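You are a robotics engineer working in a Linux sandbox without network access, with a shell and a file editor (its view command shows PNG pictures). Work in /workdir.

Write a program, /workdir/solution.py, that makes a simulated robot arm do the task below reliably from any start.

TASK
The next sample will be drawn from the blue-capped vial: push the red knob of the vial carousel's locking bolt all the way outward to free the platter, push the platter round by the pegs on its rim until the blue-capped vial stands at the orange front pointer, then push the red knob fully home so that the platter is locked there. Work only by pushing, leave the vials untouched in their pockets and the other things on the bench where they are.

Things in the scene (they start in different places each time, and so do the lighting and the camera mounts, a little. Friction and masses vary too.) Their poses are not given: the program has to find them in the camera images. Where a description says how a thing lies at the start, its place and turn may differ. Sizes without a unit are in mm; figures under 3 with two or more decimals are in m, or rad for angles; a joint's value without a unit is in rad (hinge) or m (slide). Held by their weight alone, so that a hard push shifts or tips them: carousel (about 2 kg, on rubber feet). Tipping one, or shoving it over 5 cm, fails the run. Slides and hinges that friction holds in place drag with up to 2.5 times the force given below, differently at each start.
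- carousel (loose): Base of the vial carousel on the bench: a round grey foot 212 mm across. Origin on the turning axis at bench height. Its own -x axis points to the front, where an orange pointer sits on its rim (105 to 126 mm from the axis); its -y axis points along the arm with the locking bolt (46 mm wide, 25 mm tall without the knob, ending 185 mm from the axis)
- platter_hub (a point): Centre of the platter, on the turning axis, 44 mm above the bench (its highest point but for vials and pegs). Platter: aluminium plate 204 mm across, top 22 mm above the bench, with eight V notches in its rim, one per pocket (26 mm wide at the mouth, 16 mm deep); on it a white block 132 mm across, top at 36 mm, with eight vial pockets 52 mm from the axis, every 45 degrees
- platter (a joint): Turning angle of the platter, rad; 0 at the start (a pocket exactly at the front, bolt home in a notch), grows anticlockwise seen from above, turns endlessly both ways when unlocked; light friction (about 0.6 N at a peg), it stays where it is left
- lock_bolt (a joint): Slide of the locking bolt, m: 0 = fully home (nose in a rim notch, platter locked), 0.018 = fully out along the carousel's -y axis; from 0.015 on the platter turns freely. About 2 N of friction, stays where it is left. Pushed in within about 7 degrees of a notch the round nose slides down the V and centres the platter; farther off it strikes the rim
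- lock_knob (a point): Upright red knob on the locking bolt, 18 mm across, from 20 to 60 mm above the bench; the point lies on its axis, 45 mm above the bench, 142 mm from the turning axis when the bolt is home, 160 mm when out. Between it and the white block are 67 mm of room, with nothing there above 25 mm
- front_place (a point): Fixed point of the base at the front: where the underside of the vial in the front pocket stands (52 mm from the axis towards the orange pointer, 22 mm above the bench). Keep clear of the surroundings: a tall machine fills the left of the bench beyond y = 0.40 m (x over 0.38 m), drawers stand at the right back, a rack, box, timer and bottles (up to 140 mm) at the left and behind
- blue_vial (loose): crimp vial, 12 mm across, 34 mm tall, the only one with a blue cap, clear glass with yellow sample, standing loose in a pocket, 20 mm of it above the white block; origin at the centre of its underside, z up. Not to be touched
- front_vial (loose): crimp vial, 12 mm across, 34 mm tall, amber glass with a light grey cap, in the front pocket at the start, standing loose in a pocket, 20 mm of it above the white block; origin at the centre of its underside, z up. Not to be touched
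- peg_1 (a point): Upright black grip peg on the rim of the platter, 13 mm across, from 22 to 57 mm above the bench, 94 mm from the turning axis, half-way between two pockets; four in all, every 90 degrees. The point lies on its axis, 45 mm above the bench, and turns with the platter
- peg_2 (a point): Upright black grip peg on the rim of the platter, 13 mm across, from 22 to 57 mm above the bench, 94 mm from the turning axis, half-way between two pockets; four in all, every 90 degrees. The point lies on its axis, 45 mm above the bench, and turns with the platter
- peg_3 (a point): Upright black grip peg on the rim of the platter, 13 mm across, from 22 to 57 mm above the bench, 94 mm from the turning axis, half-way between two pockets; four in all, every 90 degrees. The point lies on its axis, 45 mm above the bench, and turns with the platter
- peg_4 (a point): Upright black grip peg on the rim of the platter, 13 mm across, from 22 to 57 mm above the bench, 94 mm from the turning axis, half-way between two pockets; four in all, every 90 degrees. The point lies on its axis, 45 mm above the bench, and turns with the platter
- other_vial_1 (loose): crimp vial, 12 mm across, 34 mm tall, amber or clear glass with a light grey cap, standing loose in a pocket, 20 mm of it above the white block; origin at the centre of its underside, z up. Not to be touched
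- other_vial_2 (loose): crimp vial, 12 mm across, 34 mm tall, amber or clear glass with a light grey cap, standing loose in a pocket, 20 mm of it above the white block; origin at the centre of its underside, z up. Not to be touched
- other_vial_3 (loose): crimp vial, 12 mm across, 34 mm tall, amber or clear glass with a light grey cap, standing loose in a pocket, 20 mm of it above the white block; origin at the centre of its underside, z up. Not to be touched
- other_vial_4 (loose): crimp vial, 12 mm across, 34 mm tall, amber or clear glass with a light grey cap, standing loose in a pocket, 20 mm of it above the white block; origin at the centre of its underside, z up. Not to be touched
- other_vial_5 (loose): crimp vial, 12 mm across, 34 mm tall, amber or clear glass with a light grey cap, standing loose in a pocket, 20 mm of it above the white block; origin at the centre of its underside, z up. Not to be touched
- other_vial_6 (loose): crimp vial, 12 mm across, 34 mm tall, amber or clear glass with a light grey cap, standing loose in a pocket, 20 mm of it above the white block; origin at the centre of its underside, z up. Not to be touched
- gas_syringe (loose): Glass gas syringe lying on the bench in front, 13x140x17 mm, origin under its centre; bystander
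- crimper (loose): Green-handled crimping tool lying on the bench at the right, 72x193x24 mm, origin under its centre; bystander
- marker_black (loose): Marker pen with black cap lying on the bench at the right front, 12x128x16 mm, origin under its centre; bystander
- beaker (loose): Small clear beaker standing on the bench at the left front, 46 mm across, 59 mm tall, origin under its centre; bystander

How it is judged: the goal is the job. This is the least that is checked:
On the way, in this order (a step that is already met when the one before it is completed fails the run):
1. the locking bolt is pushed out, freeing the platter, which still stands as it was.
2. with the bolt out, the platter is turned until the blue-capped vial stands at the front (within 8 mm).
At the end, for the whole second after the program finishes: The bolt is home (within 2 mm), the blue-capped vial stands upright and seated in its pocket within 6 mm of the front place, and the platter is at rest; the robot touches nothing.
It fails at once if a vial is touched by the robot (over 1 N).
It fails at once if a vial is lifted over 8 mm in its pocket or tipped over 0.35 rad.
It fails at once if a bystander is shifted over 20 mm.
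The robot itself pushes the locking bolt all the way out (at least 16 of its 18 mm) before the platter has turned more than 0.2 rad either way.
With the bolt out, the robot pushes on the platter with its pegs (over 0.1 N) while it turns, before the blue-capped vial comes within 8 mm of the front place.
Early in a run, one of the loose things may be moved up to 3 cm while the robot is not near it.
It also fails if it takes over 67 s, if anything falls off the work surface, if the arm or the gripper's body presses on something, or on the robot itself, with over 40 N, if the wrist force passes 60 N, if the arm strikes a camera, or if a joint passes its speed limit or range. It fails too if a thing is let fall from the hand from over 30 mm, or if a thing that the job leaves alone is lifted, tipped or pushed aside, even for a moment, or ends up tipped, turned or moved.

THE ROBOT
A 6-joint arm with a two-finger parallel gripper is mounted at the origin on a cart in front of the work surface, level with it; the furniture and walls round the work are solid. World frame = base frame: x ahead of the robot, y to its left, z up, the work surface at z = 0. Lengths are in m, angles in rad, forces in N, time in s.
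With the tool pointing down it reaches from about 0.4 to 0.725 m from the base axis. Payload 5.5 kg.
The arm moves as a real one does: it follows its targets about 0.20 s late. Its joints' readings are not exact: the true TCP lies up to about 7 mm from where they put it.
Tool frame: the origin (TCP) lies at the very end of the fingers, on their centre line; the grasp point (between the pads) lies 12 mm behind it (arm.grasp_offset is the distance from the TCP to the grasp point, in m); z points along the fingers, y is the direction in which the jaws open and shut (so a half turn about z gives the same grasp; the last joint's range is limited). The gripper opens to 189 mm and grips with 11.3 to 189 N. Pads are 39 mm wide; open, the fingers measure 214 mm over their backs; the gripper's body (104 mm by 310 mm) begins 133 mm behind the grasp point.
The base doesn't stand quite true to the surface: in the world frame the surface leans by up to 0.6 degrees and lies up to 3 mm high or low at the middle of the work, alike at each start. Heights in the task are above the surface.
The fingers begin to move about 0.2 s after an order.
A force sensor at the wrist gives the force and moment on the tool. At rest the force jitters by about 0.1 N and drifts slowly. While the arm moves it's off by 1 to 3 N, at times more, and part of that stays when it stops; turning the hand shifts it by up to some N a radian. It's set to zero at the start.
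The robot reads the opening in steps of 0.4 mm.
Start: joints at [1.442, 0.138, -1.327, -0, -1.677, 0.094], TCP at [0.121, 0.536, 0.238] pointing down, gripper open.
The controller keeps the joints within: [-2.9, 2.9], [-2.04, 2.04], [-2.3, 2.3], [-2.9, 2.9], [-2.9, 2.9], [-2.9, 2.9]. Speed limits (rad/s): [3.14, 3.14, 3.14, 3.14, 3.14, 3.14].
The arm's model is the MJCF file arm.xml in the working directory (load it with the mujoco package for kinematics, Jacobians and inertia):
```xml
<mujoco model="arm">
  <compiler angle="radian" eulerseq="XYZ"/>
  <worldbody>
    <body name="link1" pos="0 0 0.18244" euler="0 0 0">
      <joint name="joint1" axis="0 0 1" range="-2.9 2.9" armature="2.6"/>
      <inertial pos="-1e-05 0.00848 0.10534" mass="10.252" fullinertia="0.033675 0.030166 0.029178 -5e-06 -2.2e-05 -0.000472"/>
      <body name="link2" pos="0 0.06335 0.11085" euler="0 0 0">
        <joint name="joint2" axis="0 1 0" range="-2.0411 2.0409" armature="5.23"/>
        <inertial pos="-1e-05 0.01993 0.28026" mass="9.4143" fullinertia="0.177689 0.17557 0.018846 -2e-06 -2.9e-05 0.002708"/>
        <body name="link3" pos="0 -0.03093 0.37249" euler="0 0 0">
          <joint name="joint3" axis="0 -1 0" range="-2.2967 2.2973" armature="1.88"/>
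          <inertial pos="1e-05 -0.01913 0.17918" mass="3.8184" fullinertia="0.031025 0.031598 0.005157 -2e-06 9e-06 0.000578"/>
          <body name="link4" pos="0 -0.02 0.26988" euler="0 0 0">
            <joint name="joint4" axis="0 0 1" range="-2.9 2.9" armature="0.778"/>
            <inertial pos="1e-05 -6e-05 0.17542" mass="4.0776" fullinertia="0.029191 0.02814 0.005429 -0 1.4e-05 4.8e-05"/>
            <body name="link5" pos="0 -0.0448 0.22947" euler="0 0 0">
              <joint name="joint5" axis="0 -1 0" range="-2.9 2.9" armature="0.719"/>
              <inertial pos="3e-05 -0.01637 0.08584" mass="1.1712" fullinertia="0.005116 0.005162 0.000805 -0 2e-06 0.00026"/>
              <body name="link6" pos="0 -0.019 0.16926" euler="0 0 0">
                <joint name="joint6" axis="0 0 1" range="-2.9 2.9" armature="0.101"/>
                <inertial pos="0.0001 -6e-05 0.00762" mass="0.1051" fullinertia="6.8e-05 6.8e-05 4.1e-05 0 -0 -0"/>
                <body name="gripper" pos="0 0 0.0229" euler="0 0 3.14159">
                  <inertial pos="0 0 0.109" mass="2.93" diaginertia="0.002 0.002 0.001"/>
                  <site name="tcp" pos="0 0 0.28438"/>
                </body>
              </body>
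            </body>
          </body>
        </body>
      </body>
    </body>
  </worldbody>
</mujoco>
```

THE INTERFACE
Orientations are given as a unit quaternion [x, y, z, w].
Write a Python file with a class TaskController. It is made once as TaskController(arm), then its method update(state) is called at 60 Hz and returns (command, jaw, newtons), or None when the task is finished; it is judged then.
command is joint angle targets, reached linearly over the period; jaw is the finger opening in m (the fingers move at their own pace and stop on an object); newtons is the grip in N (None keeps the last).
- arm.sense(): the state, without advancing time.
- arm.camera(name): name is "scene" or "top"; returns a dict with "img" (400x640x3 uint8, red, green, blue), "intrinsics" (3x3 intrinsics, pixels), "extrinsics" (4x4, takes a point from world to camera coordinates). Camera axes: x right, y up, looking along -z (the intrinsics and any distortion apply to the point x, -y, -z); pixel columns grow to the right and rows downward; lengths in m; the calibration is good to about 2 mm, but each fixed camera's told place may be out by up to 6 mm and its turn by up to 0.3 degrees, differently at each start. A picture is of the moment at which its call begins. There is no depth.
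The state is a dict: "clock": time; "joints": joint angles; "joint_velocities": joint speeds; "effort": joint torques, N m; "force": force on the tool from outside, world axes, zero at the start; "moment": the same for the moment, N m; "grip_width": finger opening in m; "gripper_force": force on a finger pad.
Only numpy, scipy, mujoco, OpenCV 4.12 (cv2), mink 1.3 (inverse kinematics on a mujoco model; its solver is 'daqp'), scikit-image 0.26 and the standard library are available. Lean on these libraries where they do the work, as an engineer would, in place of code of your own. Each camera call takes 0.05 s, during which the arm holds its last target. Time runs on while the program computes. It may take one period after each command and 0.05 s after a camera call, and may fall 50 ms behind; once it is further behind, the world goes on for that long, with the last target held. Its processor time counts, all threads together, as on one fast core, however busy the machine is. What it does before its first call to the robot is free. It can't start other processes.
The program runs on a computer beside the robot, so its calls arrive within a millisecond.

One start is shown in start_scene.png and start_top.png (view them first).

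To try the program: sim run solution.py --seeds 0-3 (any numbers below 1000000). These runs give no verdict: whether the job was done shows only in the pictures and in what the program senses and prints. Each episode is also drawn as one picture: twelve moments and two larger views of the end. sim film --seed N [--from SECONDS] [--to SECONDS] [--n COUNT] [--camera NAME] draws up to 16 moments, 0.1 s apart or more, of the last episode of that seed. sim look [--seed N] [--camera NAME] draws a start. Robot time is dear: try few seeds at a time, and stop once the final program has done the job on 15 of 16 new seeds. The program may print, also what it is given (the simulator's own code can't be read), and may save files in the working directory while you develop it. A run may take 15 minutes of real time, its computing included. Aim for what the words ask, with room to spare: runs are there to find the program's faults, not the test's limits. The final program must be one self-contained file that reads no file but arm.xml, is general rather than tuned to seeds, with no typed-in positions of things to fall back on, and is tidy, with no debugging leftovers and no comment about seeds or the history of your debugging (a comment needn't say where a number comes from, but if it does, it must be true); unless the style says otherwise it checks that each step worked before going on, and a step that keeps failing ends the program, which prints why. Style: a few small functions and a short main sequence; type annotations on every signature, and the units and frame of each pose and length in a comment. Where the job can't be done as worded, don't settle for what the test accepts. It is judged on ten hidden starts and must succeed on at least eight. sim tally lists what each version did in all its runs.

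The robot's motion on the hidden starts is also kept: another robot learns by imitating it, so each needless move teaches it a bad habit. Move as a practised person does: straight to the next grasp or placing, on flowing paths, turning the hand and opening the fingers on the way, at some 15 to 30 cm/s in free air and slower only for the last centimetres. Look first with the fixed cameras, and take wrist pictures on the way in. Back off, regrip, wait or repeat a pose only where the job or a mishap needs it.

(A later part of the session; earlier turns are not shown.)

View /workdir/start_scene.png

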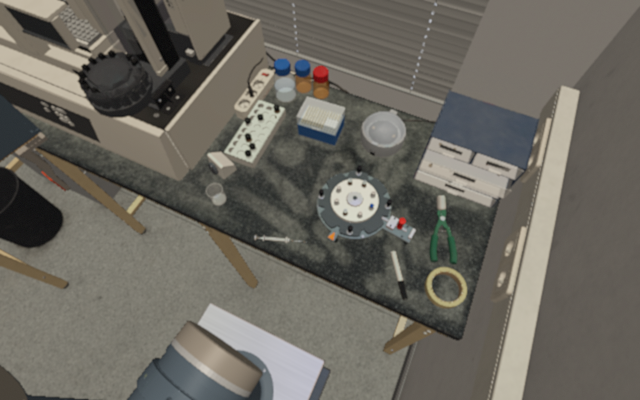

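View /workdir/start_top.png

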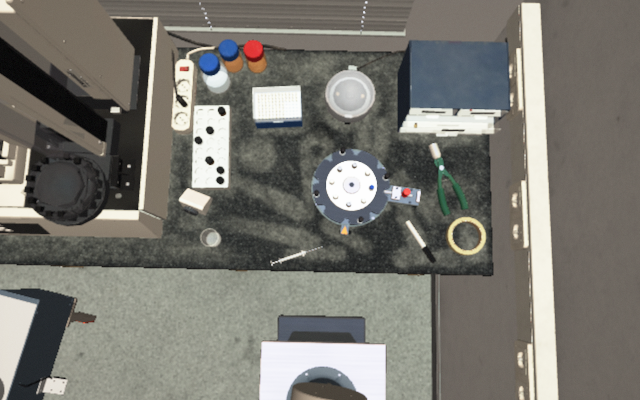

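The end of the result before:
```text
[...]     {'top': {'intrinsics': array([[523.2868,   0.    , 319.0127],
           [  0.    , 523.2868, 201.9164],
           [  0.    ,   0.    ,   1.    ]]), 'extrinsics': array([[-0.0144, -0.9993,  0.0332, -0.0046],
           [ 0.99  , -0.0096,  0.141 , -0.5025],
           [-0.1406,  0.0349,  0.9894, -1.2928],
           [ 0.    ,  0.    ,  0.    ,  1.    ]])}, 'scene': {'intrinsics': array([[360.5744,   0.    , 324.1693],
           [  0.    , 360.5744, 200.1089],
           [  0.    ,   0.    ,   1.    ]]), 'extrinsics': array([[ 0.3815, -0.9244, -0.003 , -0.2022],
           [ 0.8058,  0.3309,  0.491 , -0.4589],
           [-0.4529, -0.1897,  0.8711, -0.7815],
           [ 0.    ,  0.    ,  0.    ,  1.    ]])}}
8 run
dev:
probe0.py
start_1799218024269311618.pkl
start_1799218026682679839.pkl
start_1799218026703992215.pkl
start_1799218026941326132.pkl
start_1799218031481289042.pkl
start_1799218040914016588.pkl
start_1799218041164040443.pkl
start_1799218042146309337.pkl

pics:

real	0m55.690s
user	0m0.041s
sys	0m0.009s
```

```bash
cd /workdir; cat > dev/v.py <<'E'
import pickle,glob,cv2,numpy as np
fs=sorted(glob.glob('dev/start_*.pkl'))
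for n,(x0,x1,y0,y1) in dict(top=(260,460,110,280),scene=(270,470,120,290)).items():
    t=[cv2.resize(pickle.load(open(f,'rb'))[n]['img'][y0:y1,x0:x1,::-1],None,fx=2.5,fy=2.5,interpolation=cv2.INTER_CUBIC) for f in fs]
    cv2.imwrite(f'/tmp/{n}.png',np.vstack([np.hstack(t[:4]),np.hstack(t[4:8])]))
E
python dev/v.py; sim look --seed 0 --camera foo; ls pics; sim tally
```

View /tmp/top.png

View /tmp/scene.png

```text
version 1, dev/probe0.py: 8 runs, on seeds 0-7; peak wrist force 0 N, highest fall 0 mm, largest shift of a thing to be left alone 0 mm
The program as it stands hasn't run.
refused: cameras: scene, top
```

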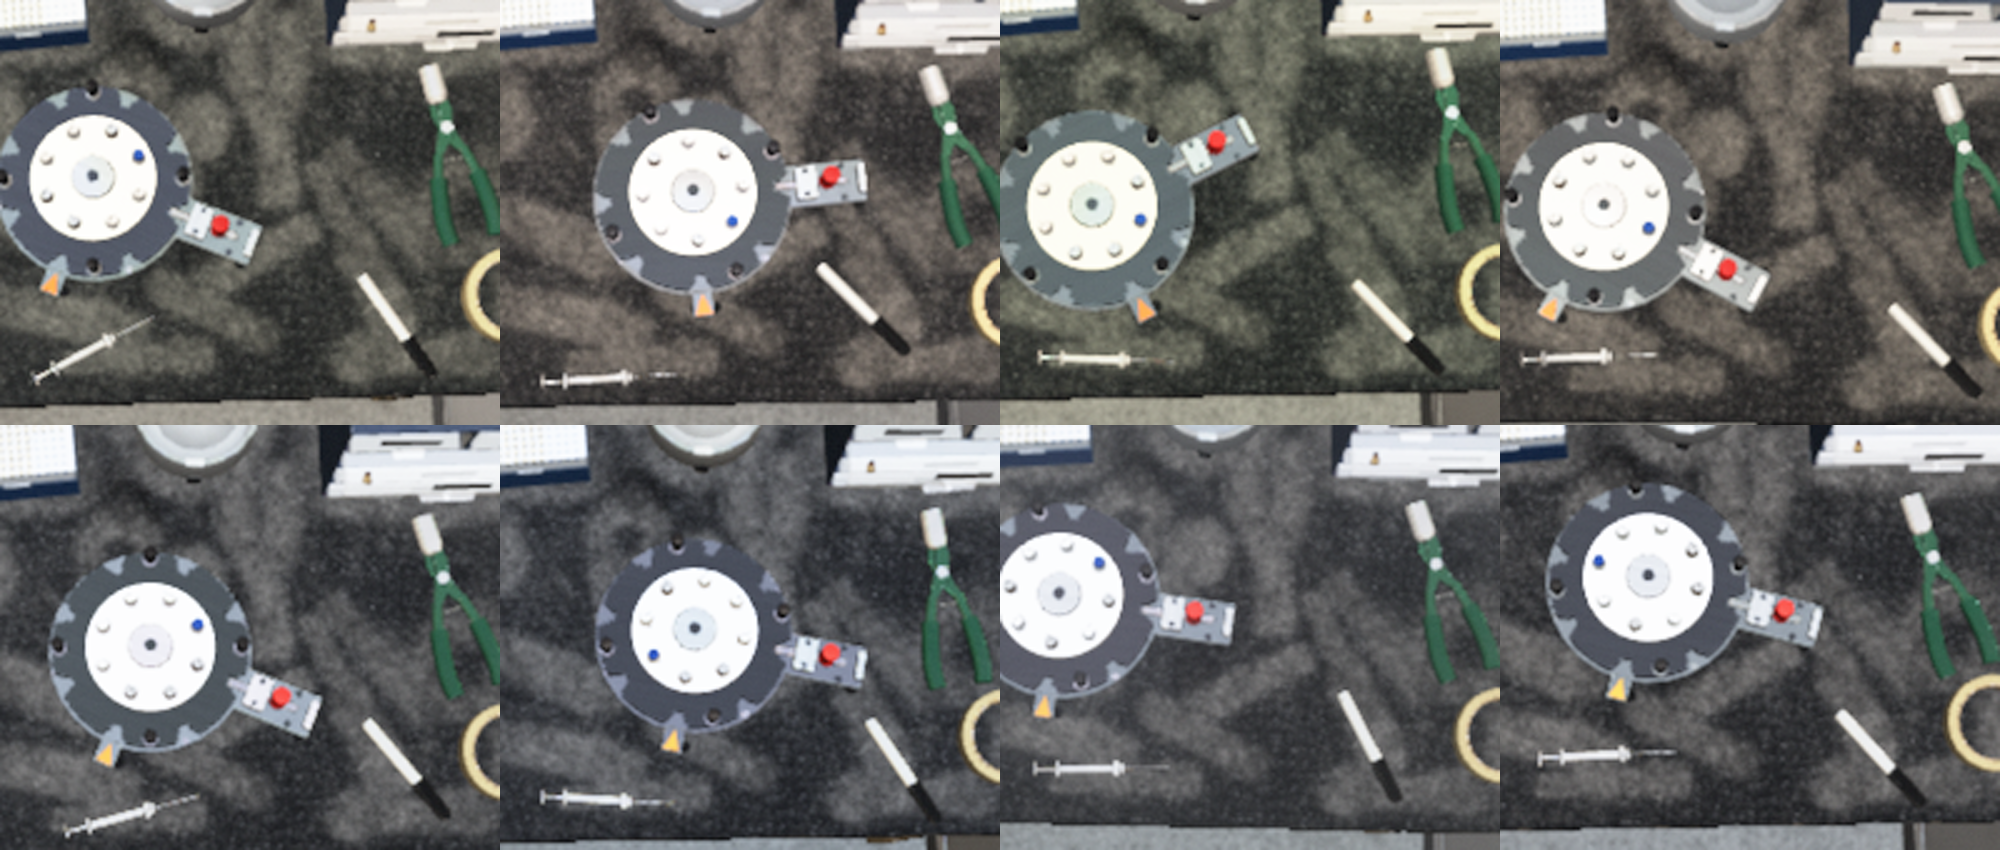

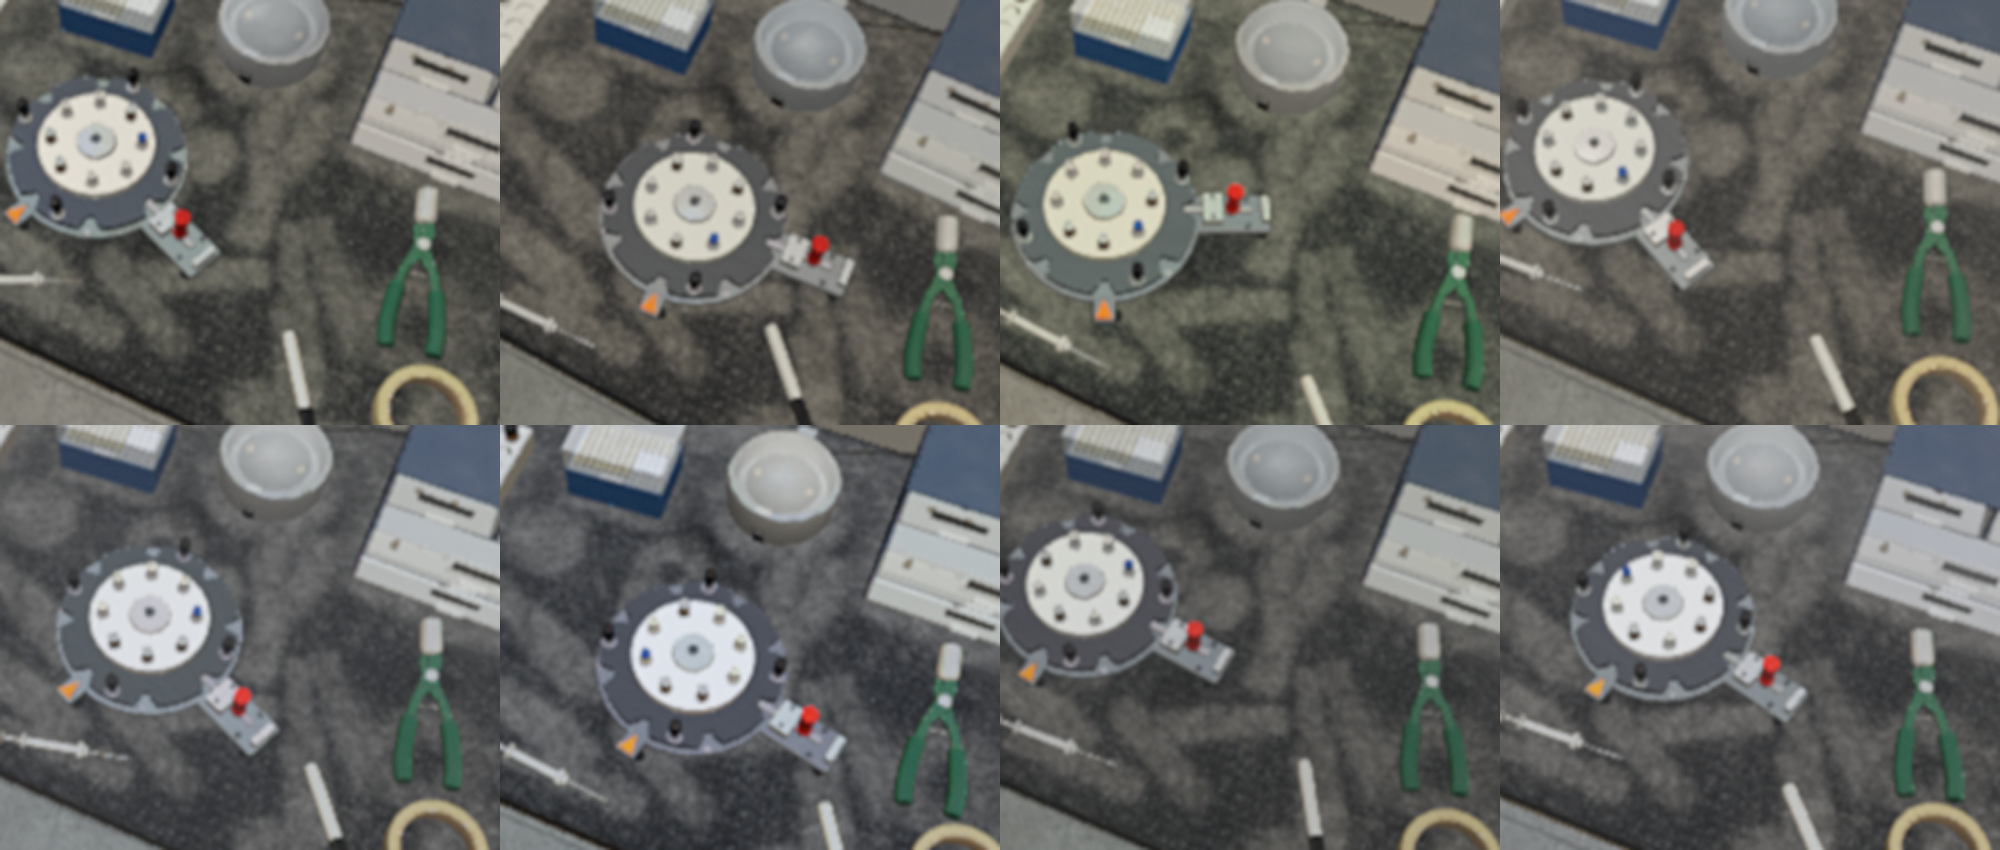

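```bash
cd /workdir; cat > dev/geo.py <<'E'
import pickle,glob,cv2,numpy as np,mujoco
def ray(c,uv):
    K,E=c['intrinsics'],c['extrinsics']; R=E[:3,:3]; o=-R.T@E[:3,3]
    d=R.T@np.array([(uv[0]-K[0,2])/K[0,0],-(uv[1]-K[1,2])/K[1,1],-1]); return o,d
def onp(c,uv,z):
    o,d=ray(c,uv); return o+d*(z-o[2])/d[2]
def proj(c,P):
    K,E=c['intrinsics'],c['extrinsics']; p=np.atleast_2d(P)@E[:3,:3].T+E[:3,3]
    return np.stack([K[0,2]+K[0,0]*p[:,0]/-p[:,2],K[1,2]+K[1,1]*p[:,1]/p[:,2]],1)
if __name__=='__main__':
  np.set_printoptions(precision=4,suppress=True)
  for f in sorted(glob.glob('dev/start_*.pkl')):
    d=pickle.load(open(f,'rb'))
    out=[]
    for n in('top','scene'):
        c=d[n]; im=c['img']; m=(im.min(2)>165).astype(np.uint8)
        best=None
        for k in cv2.findContours(m,cv2.RETR_LIST,cv2.CHAIN_APPROX_NONE)[0]:
            if len(k)<80: continue
            P=np.array([onp(c,u,.036) for u in k[:,0]])[:,:2]; ce=P.mean(0); r=np.linalg.norm(P-ce,axis=1)
            if abs(r.mean()-.066)<.005 and r.std()<.003: out+= [ce,round(r.mean(),4)]
    print(out, ray(d['top'],(0,0))[0], ray(d['scene'],(0,0))[0])
  m=mujoco.MjModel.from_xml_path('arm.xml'); D=mujoco.MjData(m); D.qpos[:]=d['st']['joints']; mujoco.mj_forward(m,D); print(D.site_xpos,D.site_xmat.reshape(3,3)); print(D.xpos)
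  cv2.imwrite('/tmp/a.png',np.vstack([cv2.resize(d[n]['img'][:,:,::-1],None,fx=2,fy=2,interpolation=cv2.INTER_CUBIC) for n in('top','scene')]))
E
python dev/geo.py
```

View /tmp/a.png

```text
[array([0.5704, 0.0709]), np.float64(0.0658), array([0.562 , 0.0746]), np.float64(0.0648)] [0.3012 0.0182 1.3836] [ 0.1015 -0.1902  0.9159]
[array([ 0.5498, -0.0334]), np.float64(0.0659)] [0.3164 0.0177 1.3785] [ 0.1111 -0.1785  0.9201]
[array([0.5216, 0.066 ]), np.float64(0.0654)] [0.3149 0.0255 1.3547] [ 0.1223 -0.1715  0.9098]
[array([0.5542, 0.072 ]), np.float64(0.0658)] [0.3151 0.0363 1.3591] [ 0.1062 -0.1899  0.9073]
[array([0.5421, 0.0045]), np.float64(0.0655), array([0.5429, 0.0004]), np.float64(0.0656)] [0.3168 0.0247 1.3512] [ 0.1171 -0.167   0.9312]
[array([ 0.5462, -0.0388]), np.float64(0.0656), array([ 0.5467, -0.0384]), np.float64(0.0658)] [0.2902 0.0245 1.3827] [ 0.1112 -0.1619  0.9096]
[array([0.566, 0.1  ]), np.float64(0.0658)] [0.2981 0.0065 1.38  ] [ 0.1238 -0.1613  0.9331]
[array([ 0.5839, -0.0108]), np.float64(0.0658)] [0.3156 0.0357 1.3502] [ 0.093  -0.1833  0.9055]
[[0.1214 0.5362 0.238 ]] [[ 0.2209  0.9753 -0.0002]
 [ 0.9753 -0.2209 -0.0009]
 [-0.0009  0.     -1.    ]]
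[[ 0.      0.      0.    ]
 [ 0.      0.      0.1824]
 [-0.0628  0.0082  0.2933]
 [-0.0255  0.055   0.6622]
 [ 0.0289  0.3186  0.6905]
 [ 0.1027  0.5391  0.7146]
 [ 0.1215  0.5365  0.5453]
 [ 0.1215  0.5365  0.5224]]
```

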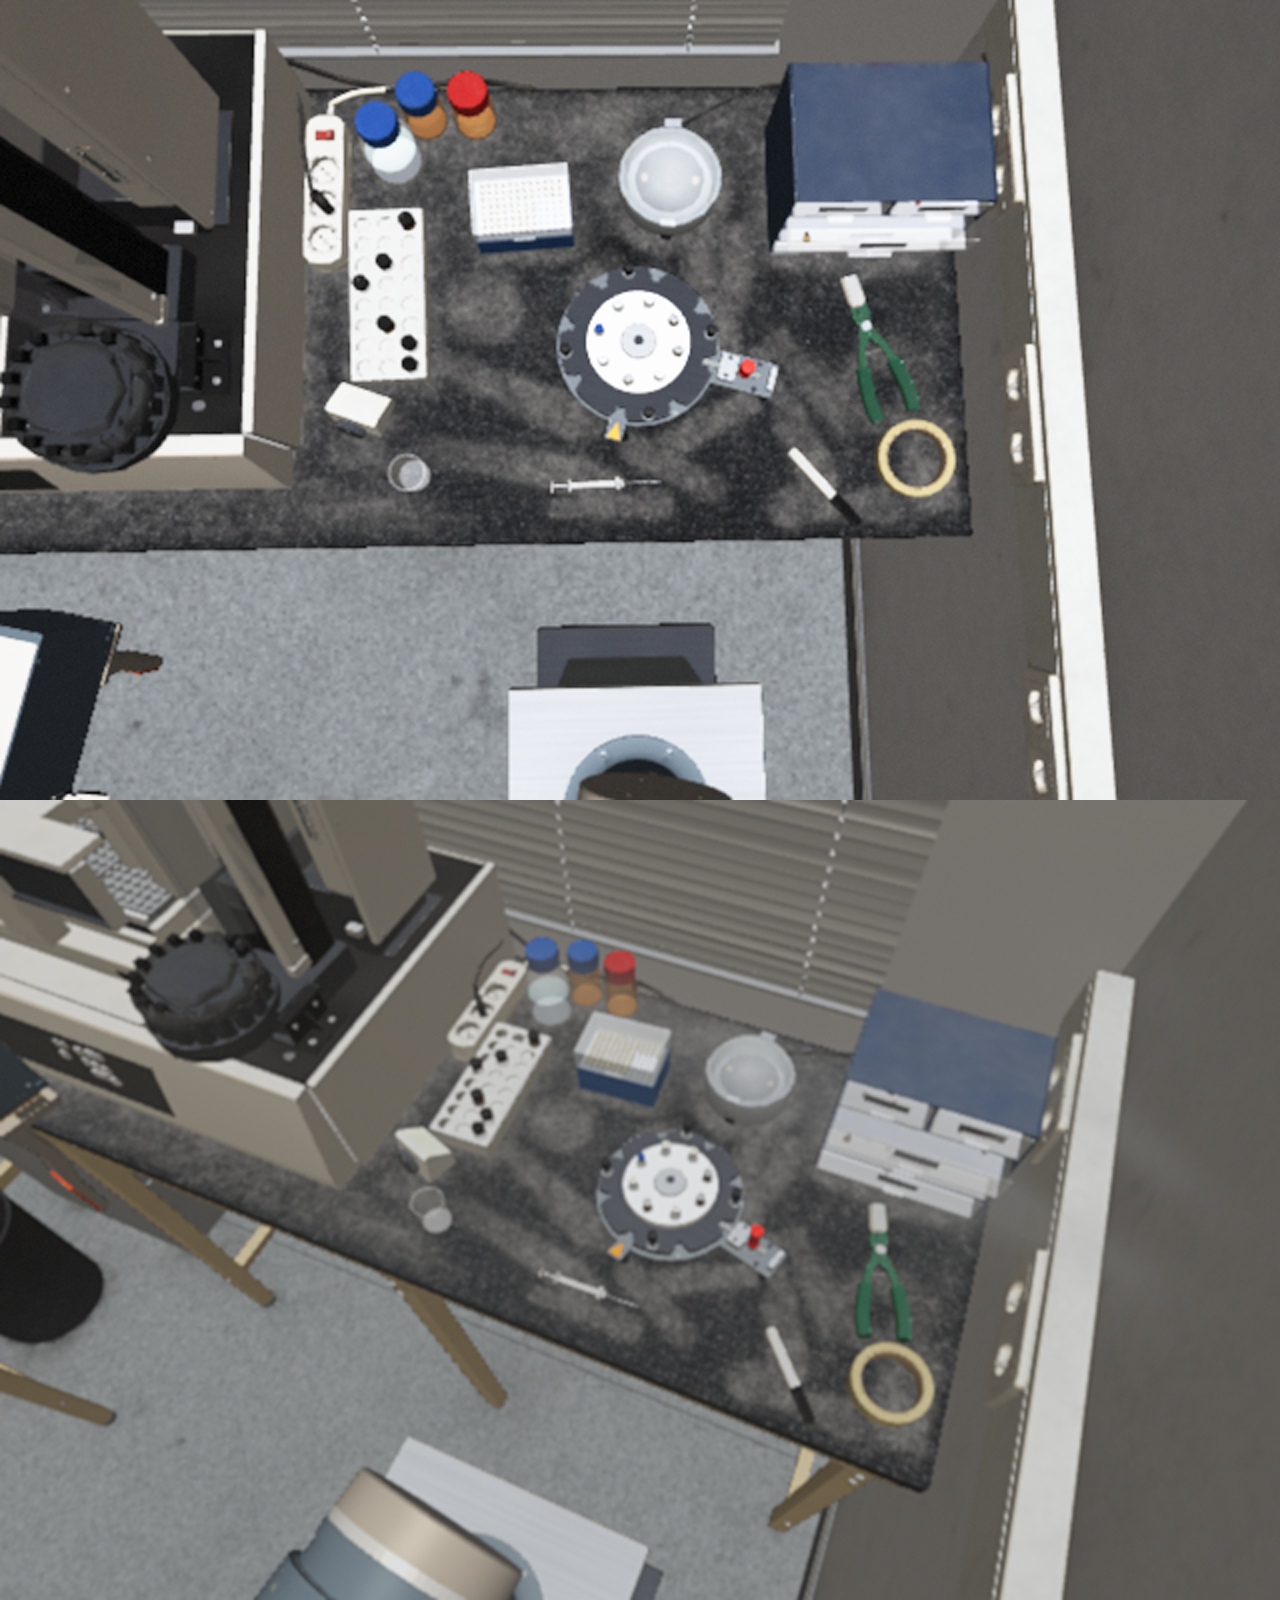

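```bash
cd /workdir; cat > dev/t.py <<'E'
from geo import *
np.set_printoptions(precision=3,suppress=True)
d=pickle.load(open(sorted(glob.glob('dev/start_*.pkl'))[-1],'rb'))
def tri(a,b):
    A=0;B=0
    for n,u in(('top',a),('scene',b)):
        o,v=ray(d[n],np.array(u)/2); v/=np.linalg.norm(v); P=np.eye(3)-np.outer(v,v); A=A+P;B=B+P@o
    return np.linalg.solve(A,B)
print('drawer',tri((793,203),(851,273)),tri((790,65),(877,193)),tri((995,200),(1033,335)))
print('machine',tri((245,436),(308,288)),tri((265,31),(493,64)))
print('dish',tri((671,178),(750,272)),'box',tri((570,165),(670,228)), 'board', tri((1030,0),(1115,175)))
E
python dev/t.py
cat > dev/probe1.py <<'E'
import numpy as np, pickle, time, mujoco, mink
from scipy.interpolate import CubicSpline
class TaskController:
    def __init__(s, arm):
        s.arm=arm; s.m=mujoco.MjModel.from_xml_path('arm.xml'); s.c=mink.Configuration(s.m)
        s.t=mink.FrameTask('tcp','site',1.,1.); s.log=[]; s.pics=[]
        s.st=arm.sense(); s.c.update(s.st['joints']); s.g=s.run()
    def ik(s,p):
        c,n=np.cos(p[3]),np.sin(p[3])
        R=np.array([[-n,c,0],[c,n,0],[0,0,-1.]])
        s.t.set_target(mink.SE3.from_rotation_and_translation(mink.SO3.from_matrix(R),p[:3]))
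        for i in range(2): s.c.integrate_inplace(mink.solve_ik(s.c,[s.t],1.,'daqp',1e-6),1.)
        return s.c.q.copy()
    def go(s,pts,T):
        pts=np.array([s.p]+pts,float); L=np.r_[0,np.cumsum(np.linalg.norm(np.diff(pts,axis=0)*[1,1,1,.1],axis=1))]
        sp=CubicSpline(L/L[-1],pts)
        for u in np.linspace(0,1,int(T*60)):
            s.p=sp(u**3*(10-15*u+6*u*u)); yield s.ik(s.p)
        for i in range(36): yield s.ik(s.p)
        s.pics.append({'st':s.st,'p':s.p,**{n:s.arm.camera(n) for n in('top','scene')}})
    def run(s):
        s.p=np.array([.1214,.5362,.238,-.223])
        s.pics.append({'st':s.st,'p':s.p,**{n:s.arm.camera(n) for n in('top','scene')}})
        yield from s.go([[.25,.37,.22,-.6],[.42,.2,.18,-1.1]],2.5)
        yield from s.go([[.5,.1,.12,-1.4]],1)
        yield from s.go([[.55,-.05,.09,-1.57]],1.3)
        yield from s.go([[.55,-.15,.09,-1.57]],1.)
        yield from s.go([[.55,-.15,.09,-1.05]],1.)
        yield from s.go([[.55,-.15,.09,-2.1]],1.3)
        yield from s.go([[.55,-.15,.09,-2.9]],1.3)
        yield from s.go([[.46,0,.09,-3.14]],1.3)
        yield from s.go([[.55,.15,.09,-1.57]],2)
        pickle.dump((s.pics,s.log),open(f'/workdir/dev/hover_{time.time_ns()}.pkl','wb'))
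    def update(s,st):
        s.st=st; q=next(s.g,None)
        if q is None: return None
        s.log.append((st,q,s.p)); return q,0.,40.
E
sim run dev/probe1.py --seeds 0 --film; ls pics dev
```

```text
drawer [ 0.707 -0.189  0.215] [ 0.884 -0.191  0.187] [ 0.711 -0.417  0.205]
machine [0.45  0.427 0.192] [0.924 0.422 0.191]
dish [ 0.791 -0.056  0.063] box [0.793 0.073 0.103] board [ 0.915 -0.445  0.283]
seed 0: ran (20.66 s, 0.26 s of it while the program computed)
  peaks (forces smoothed over 0.04 s; joint_speed as a share of its limit): {'wrist_N': 2.62, 'joint_speed': 0.46}
seed 0 drawn, picture: /workdir/pics/film_9_0.png
1 run
dev:
geo.py
hover_1799218192893232775.pkl
probe0.py
probe1.py
start_1799218024269311618.pkl
start_1799218026682679839.pkl
start_1799218026703992215.pkl
start_1799218026941326132.pkl
start_1799218031481289042.pkl
start_1799218040914016588.pkl
start_1799218041164040443.pkl
start_1799218042146309337.pkl
t.py
v.py

pics:
film_9_0.png
```

View /workdir/pics/film_9_0.png

```bash
cd /workdir; cat > dev/t.py <<'E'
from geo import *
pics,log=pickle.load(open(sorted(glob.glob('dev/hover_*.pkl'))[-1],'rb'))
for n in('top','scene'):
    t=[]
    for p in pics[1:]:
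        im=cv2.resize(p[n]['img'][60:300,200:480,::-1],None,fx=2.3,fy=2.3,interpolation=cv2.INTER_CUBIC)
        u=(proj(p[n],p['p'][:3])[0]-[200,60]+.5)*2.3
        cv2.circle(im,tuple(int(x) for x in u),3,(0,255,0),-1); t.append(im)
    cv2.imwrite(f'/tmp/{n}.png',np.vstack([np.hstack(t[i:i+3]) for i in(0,3,6)]))
E
python dev/t.py
```

View /tmp/scene.png

View /tmp/top.png

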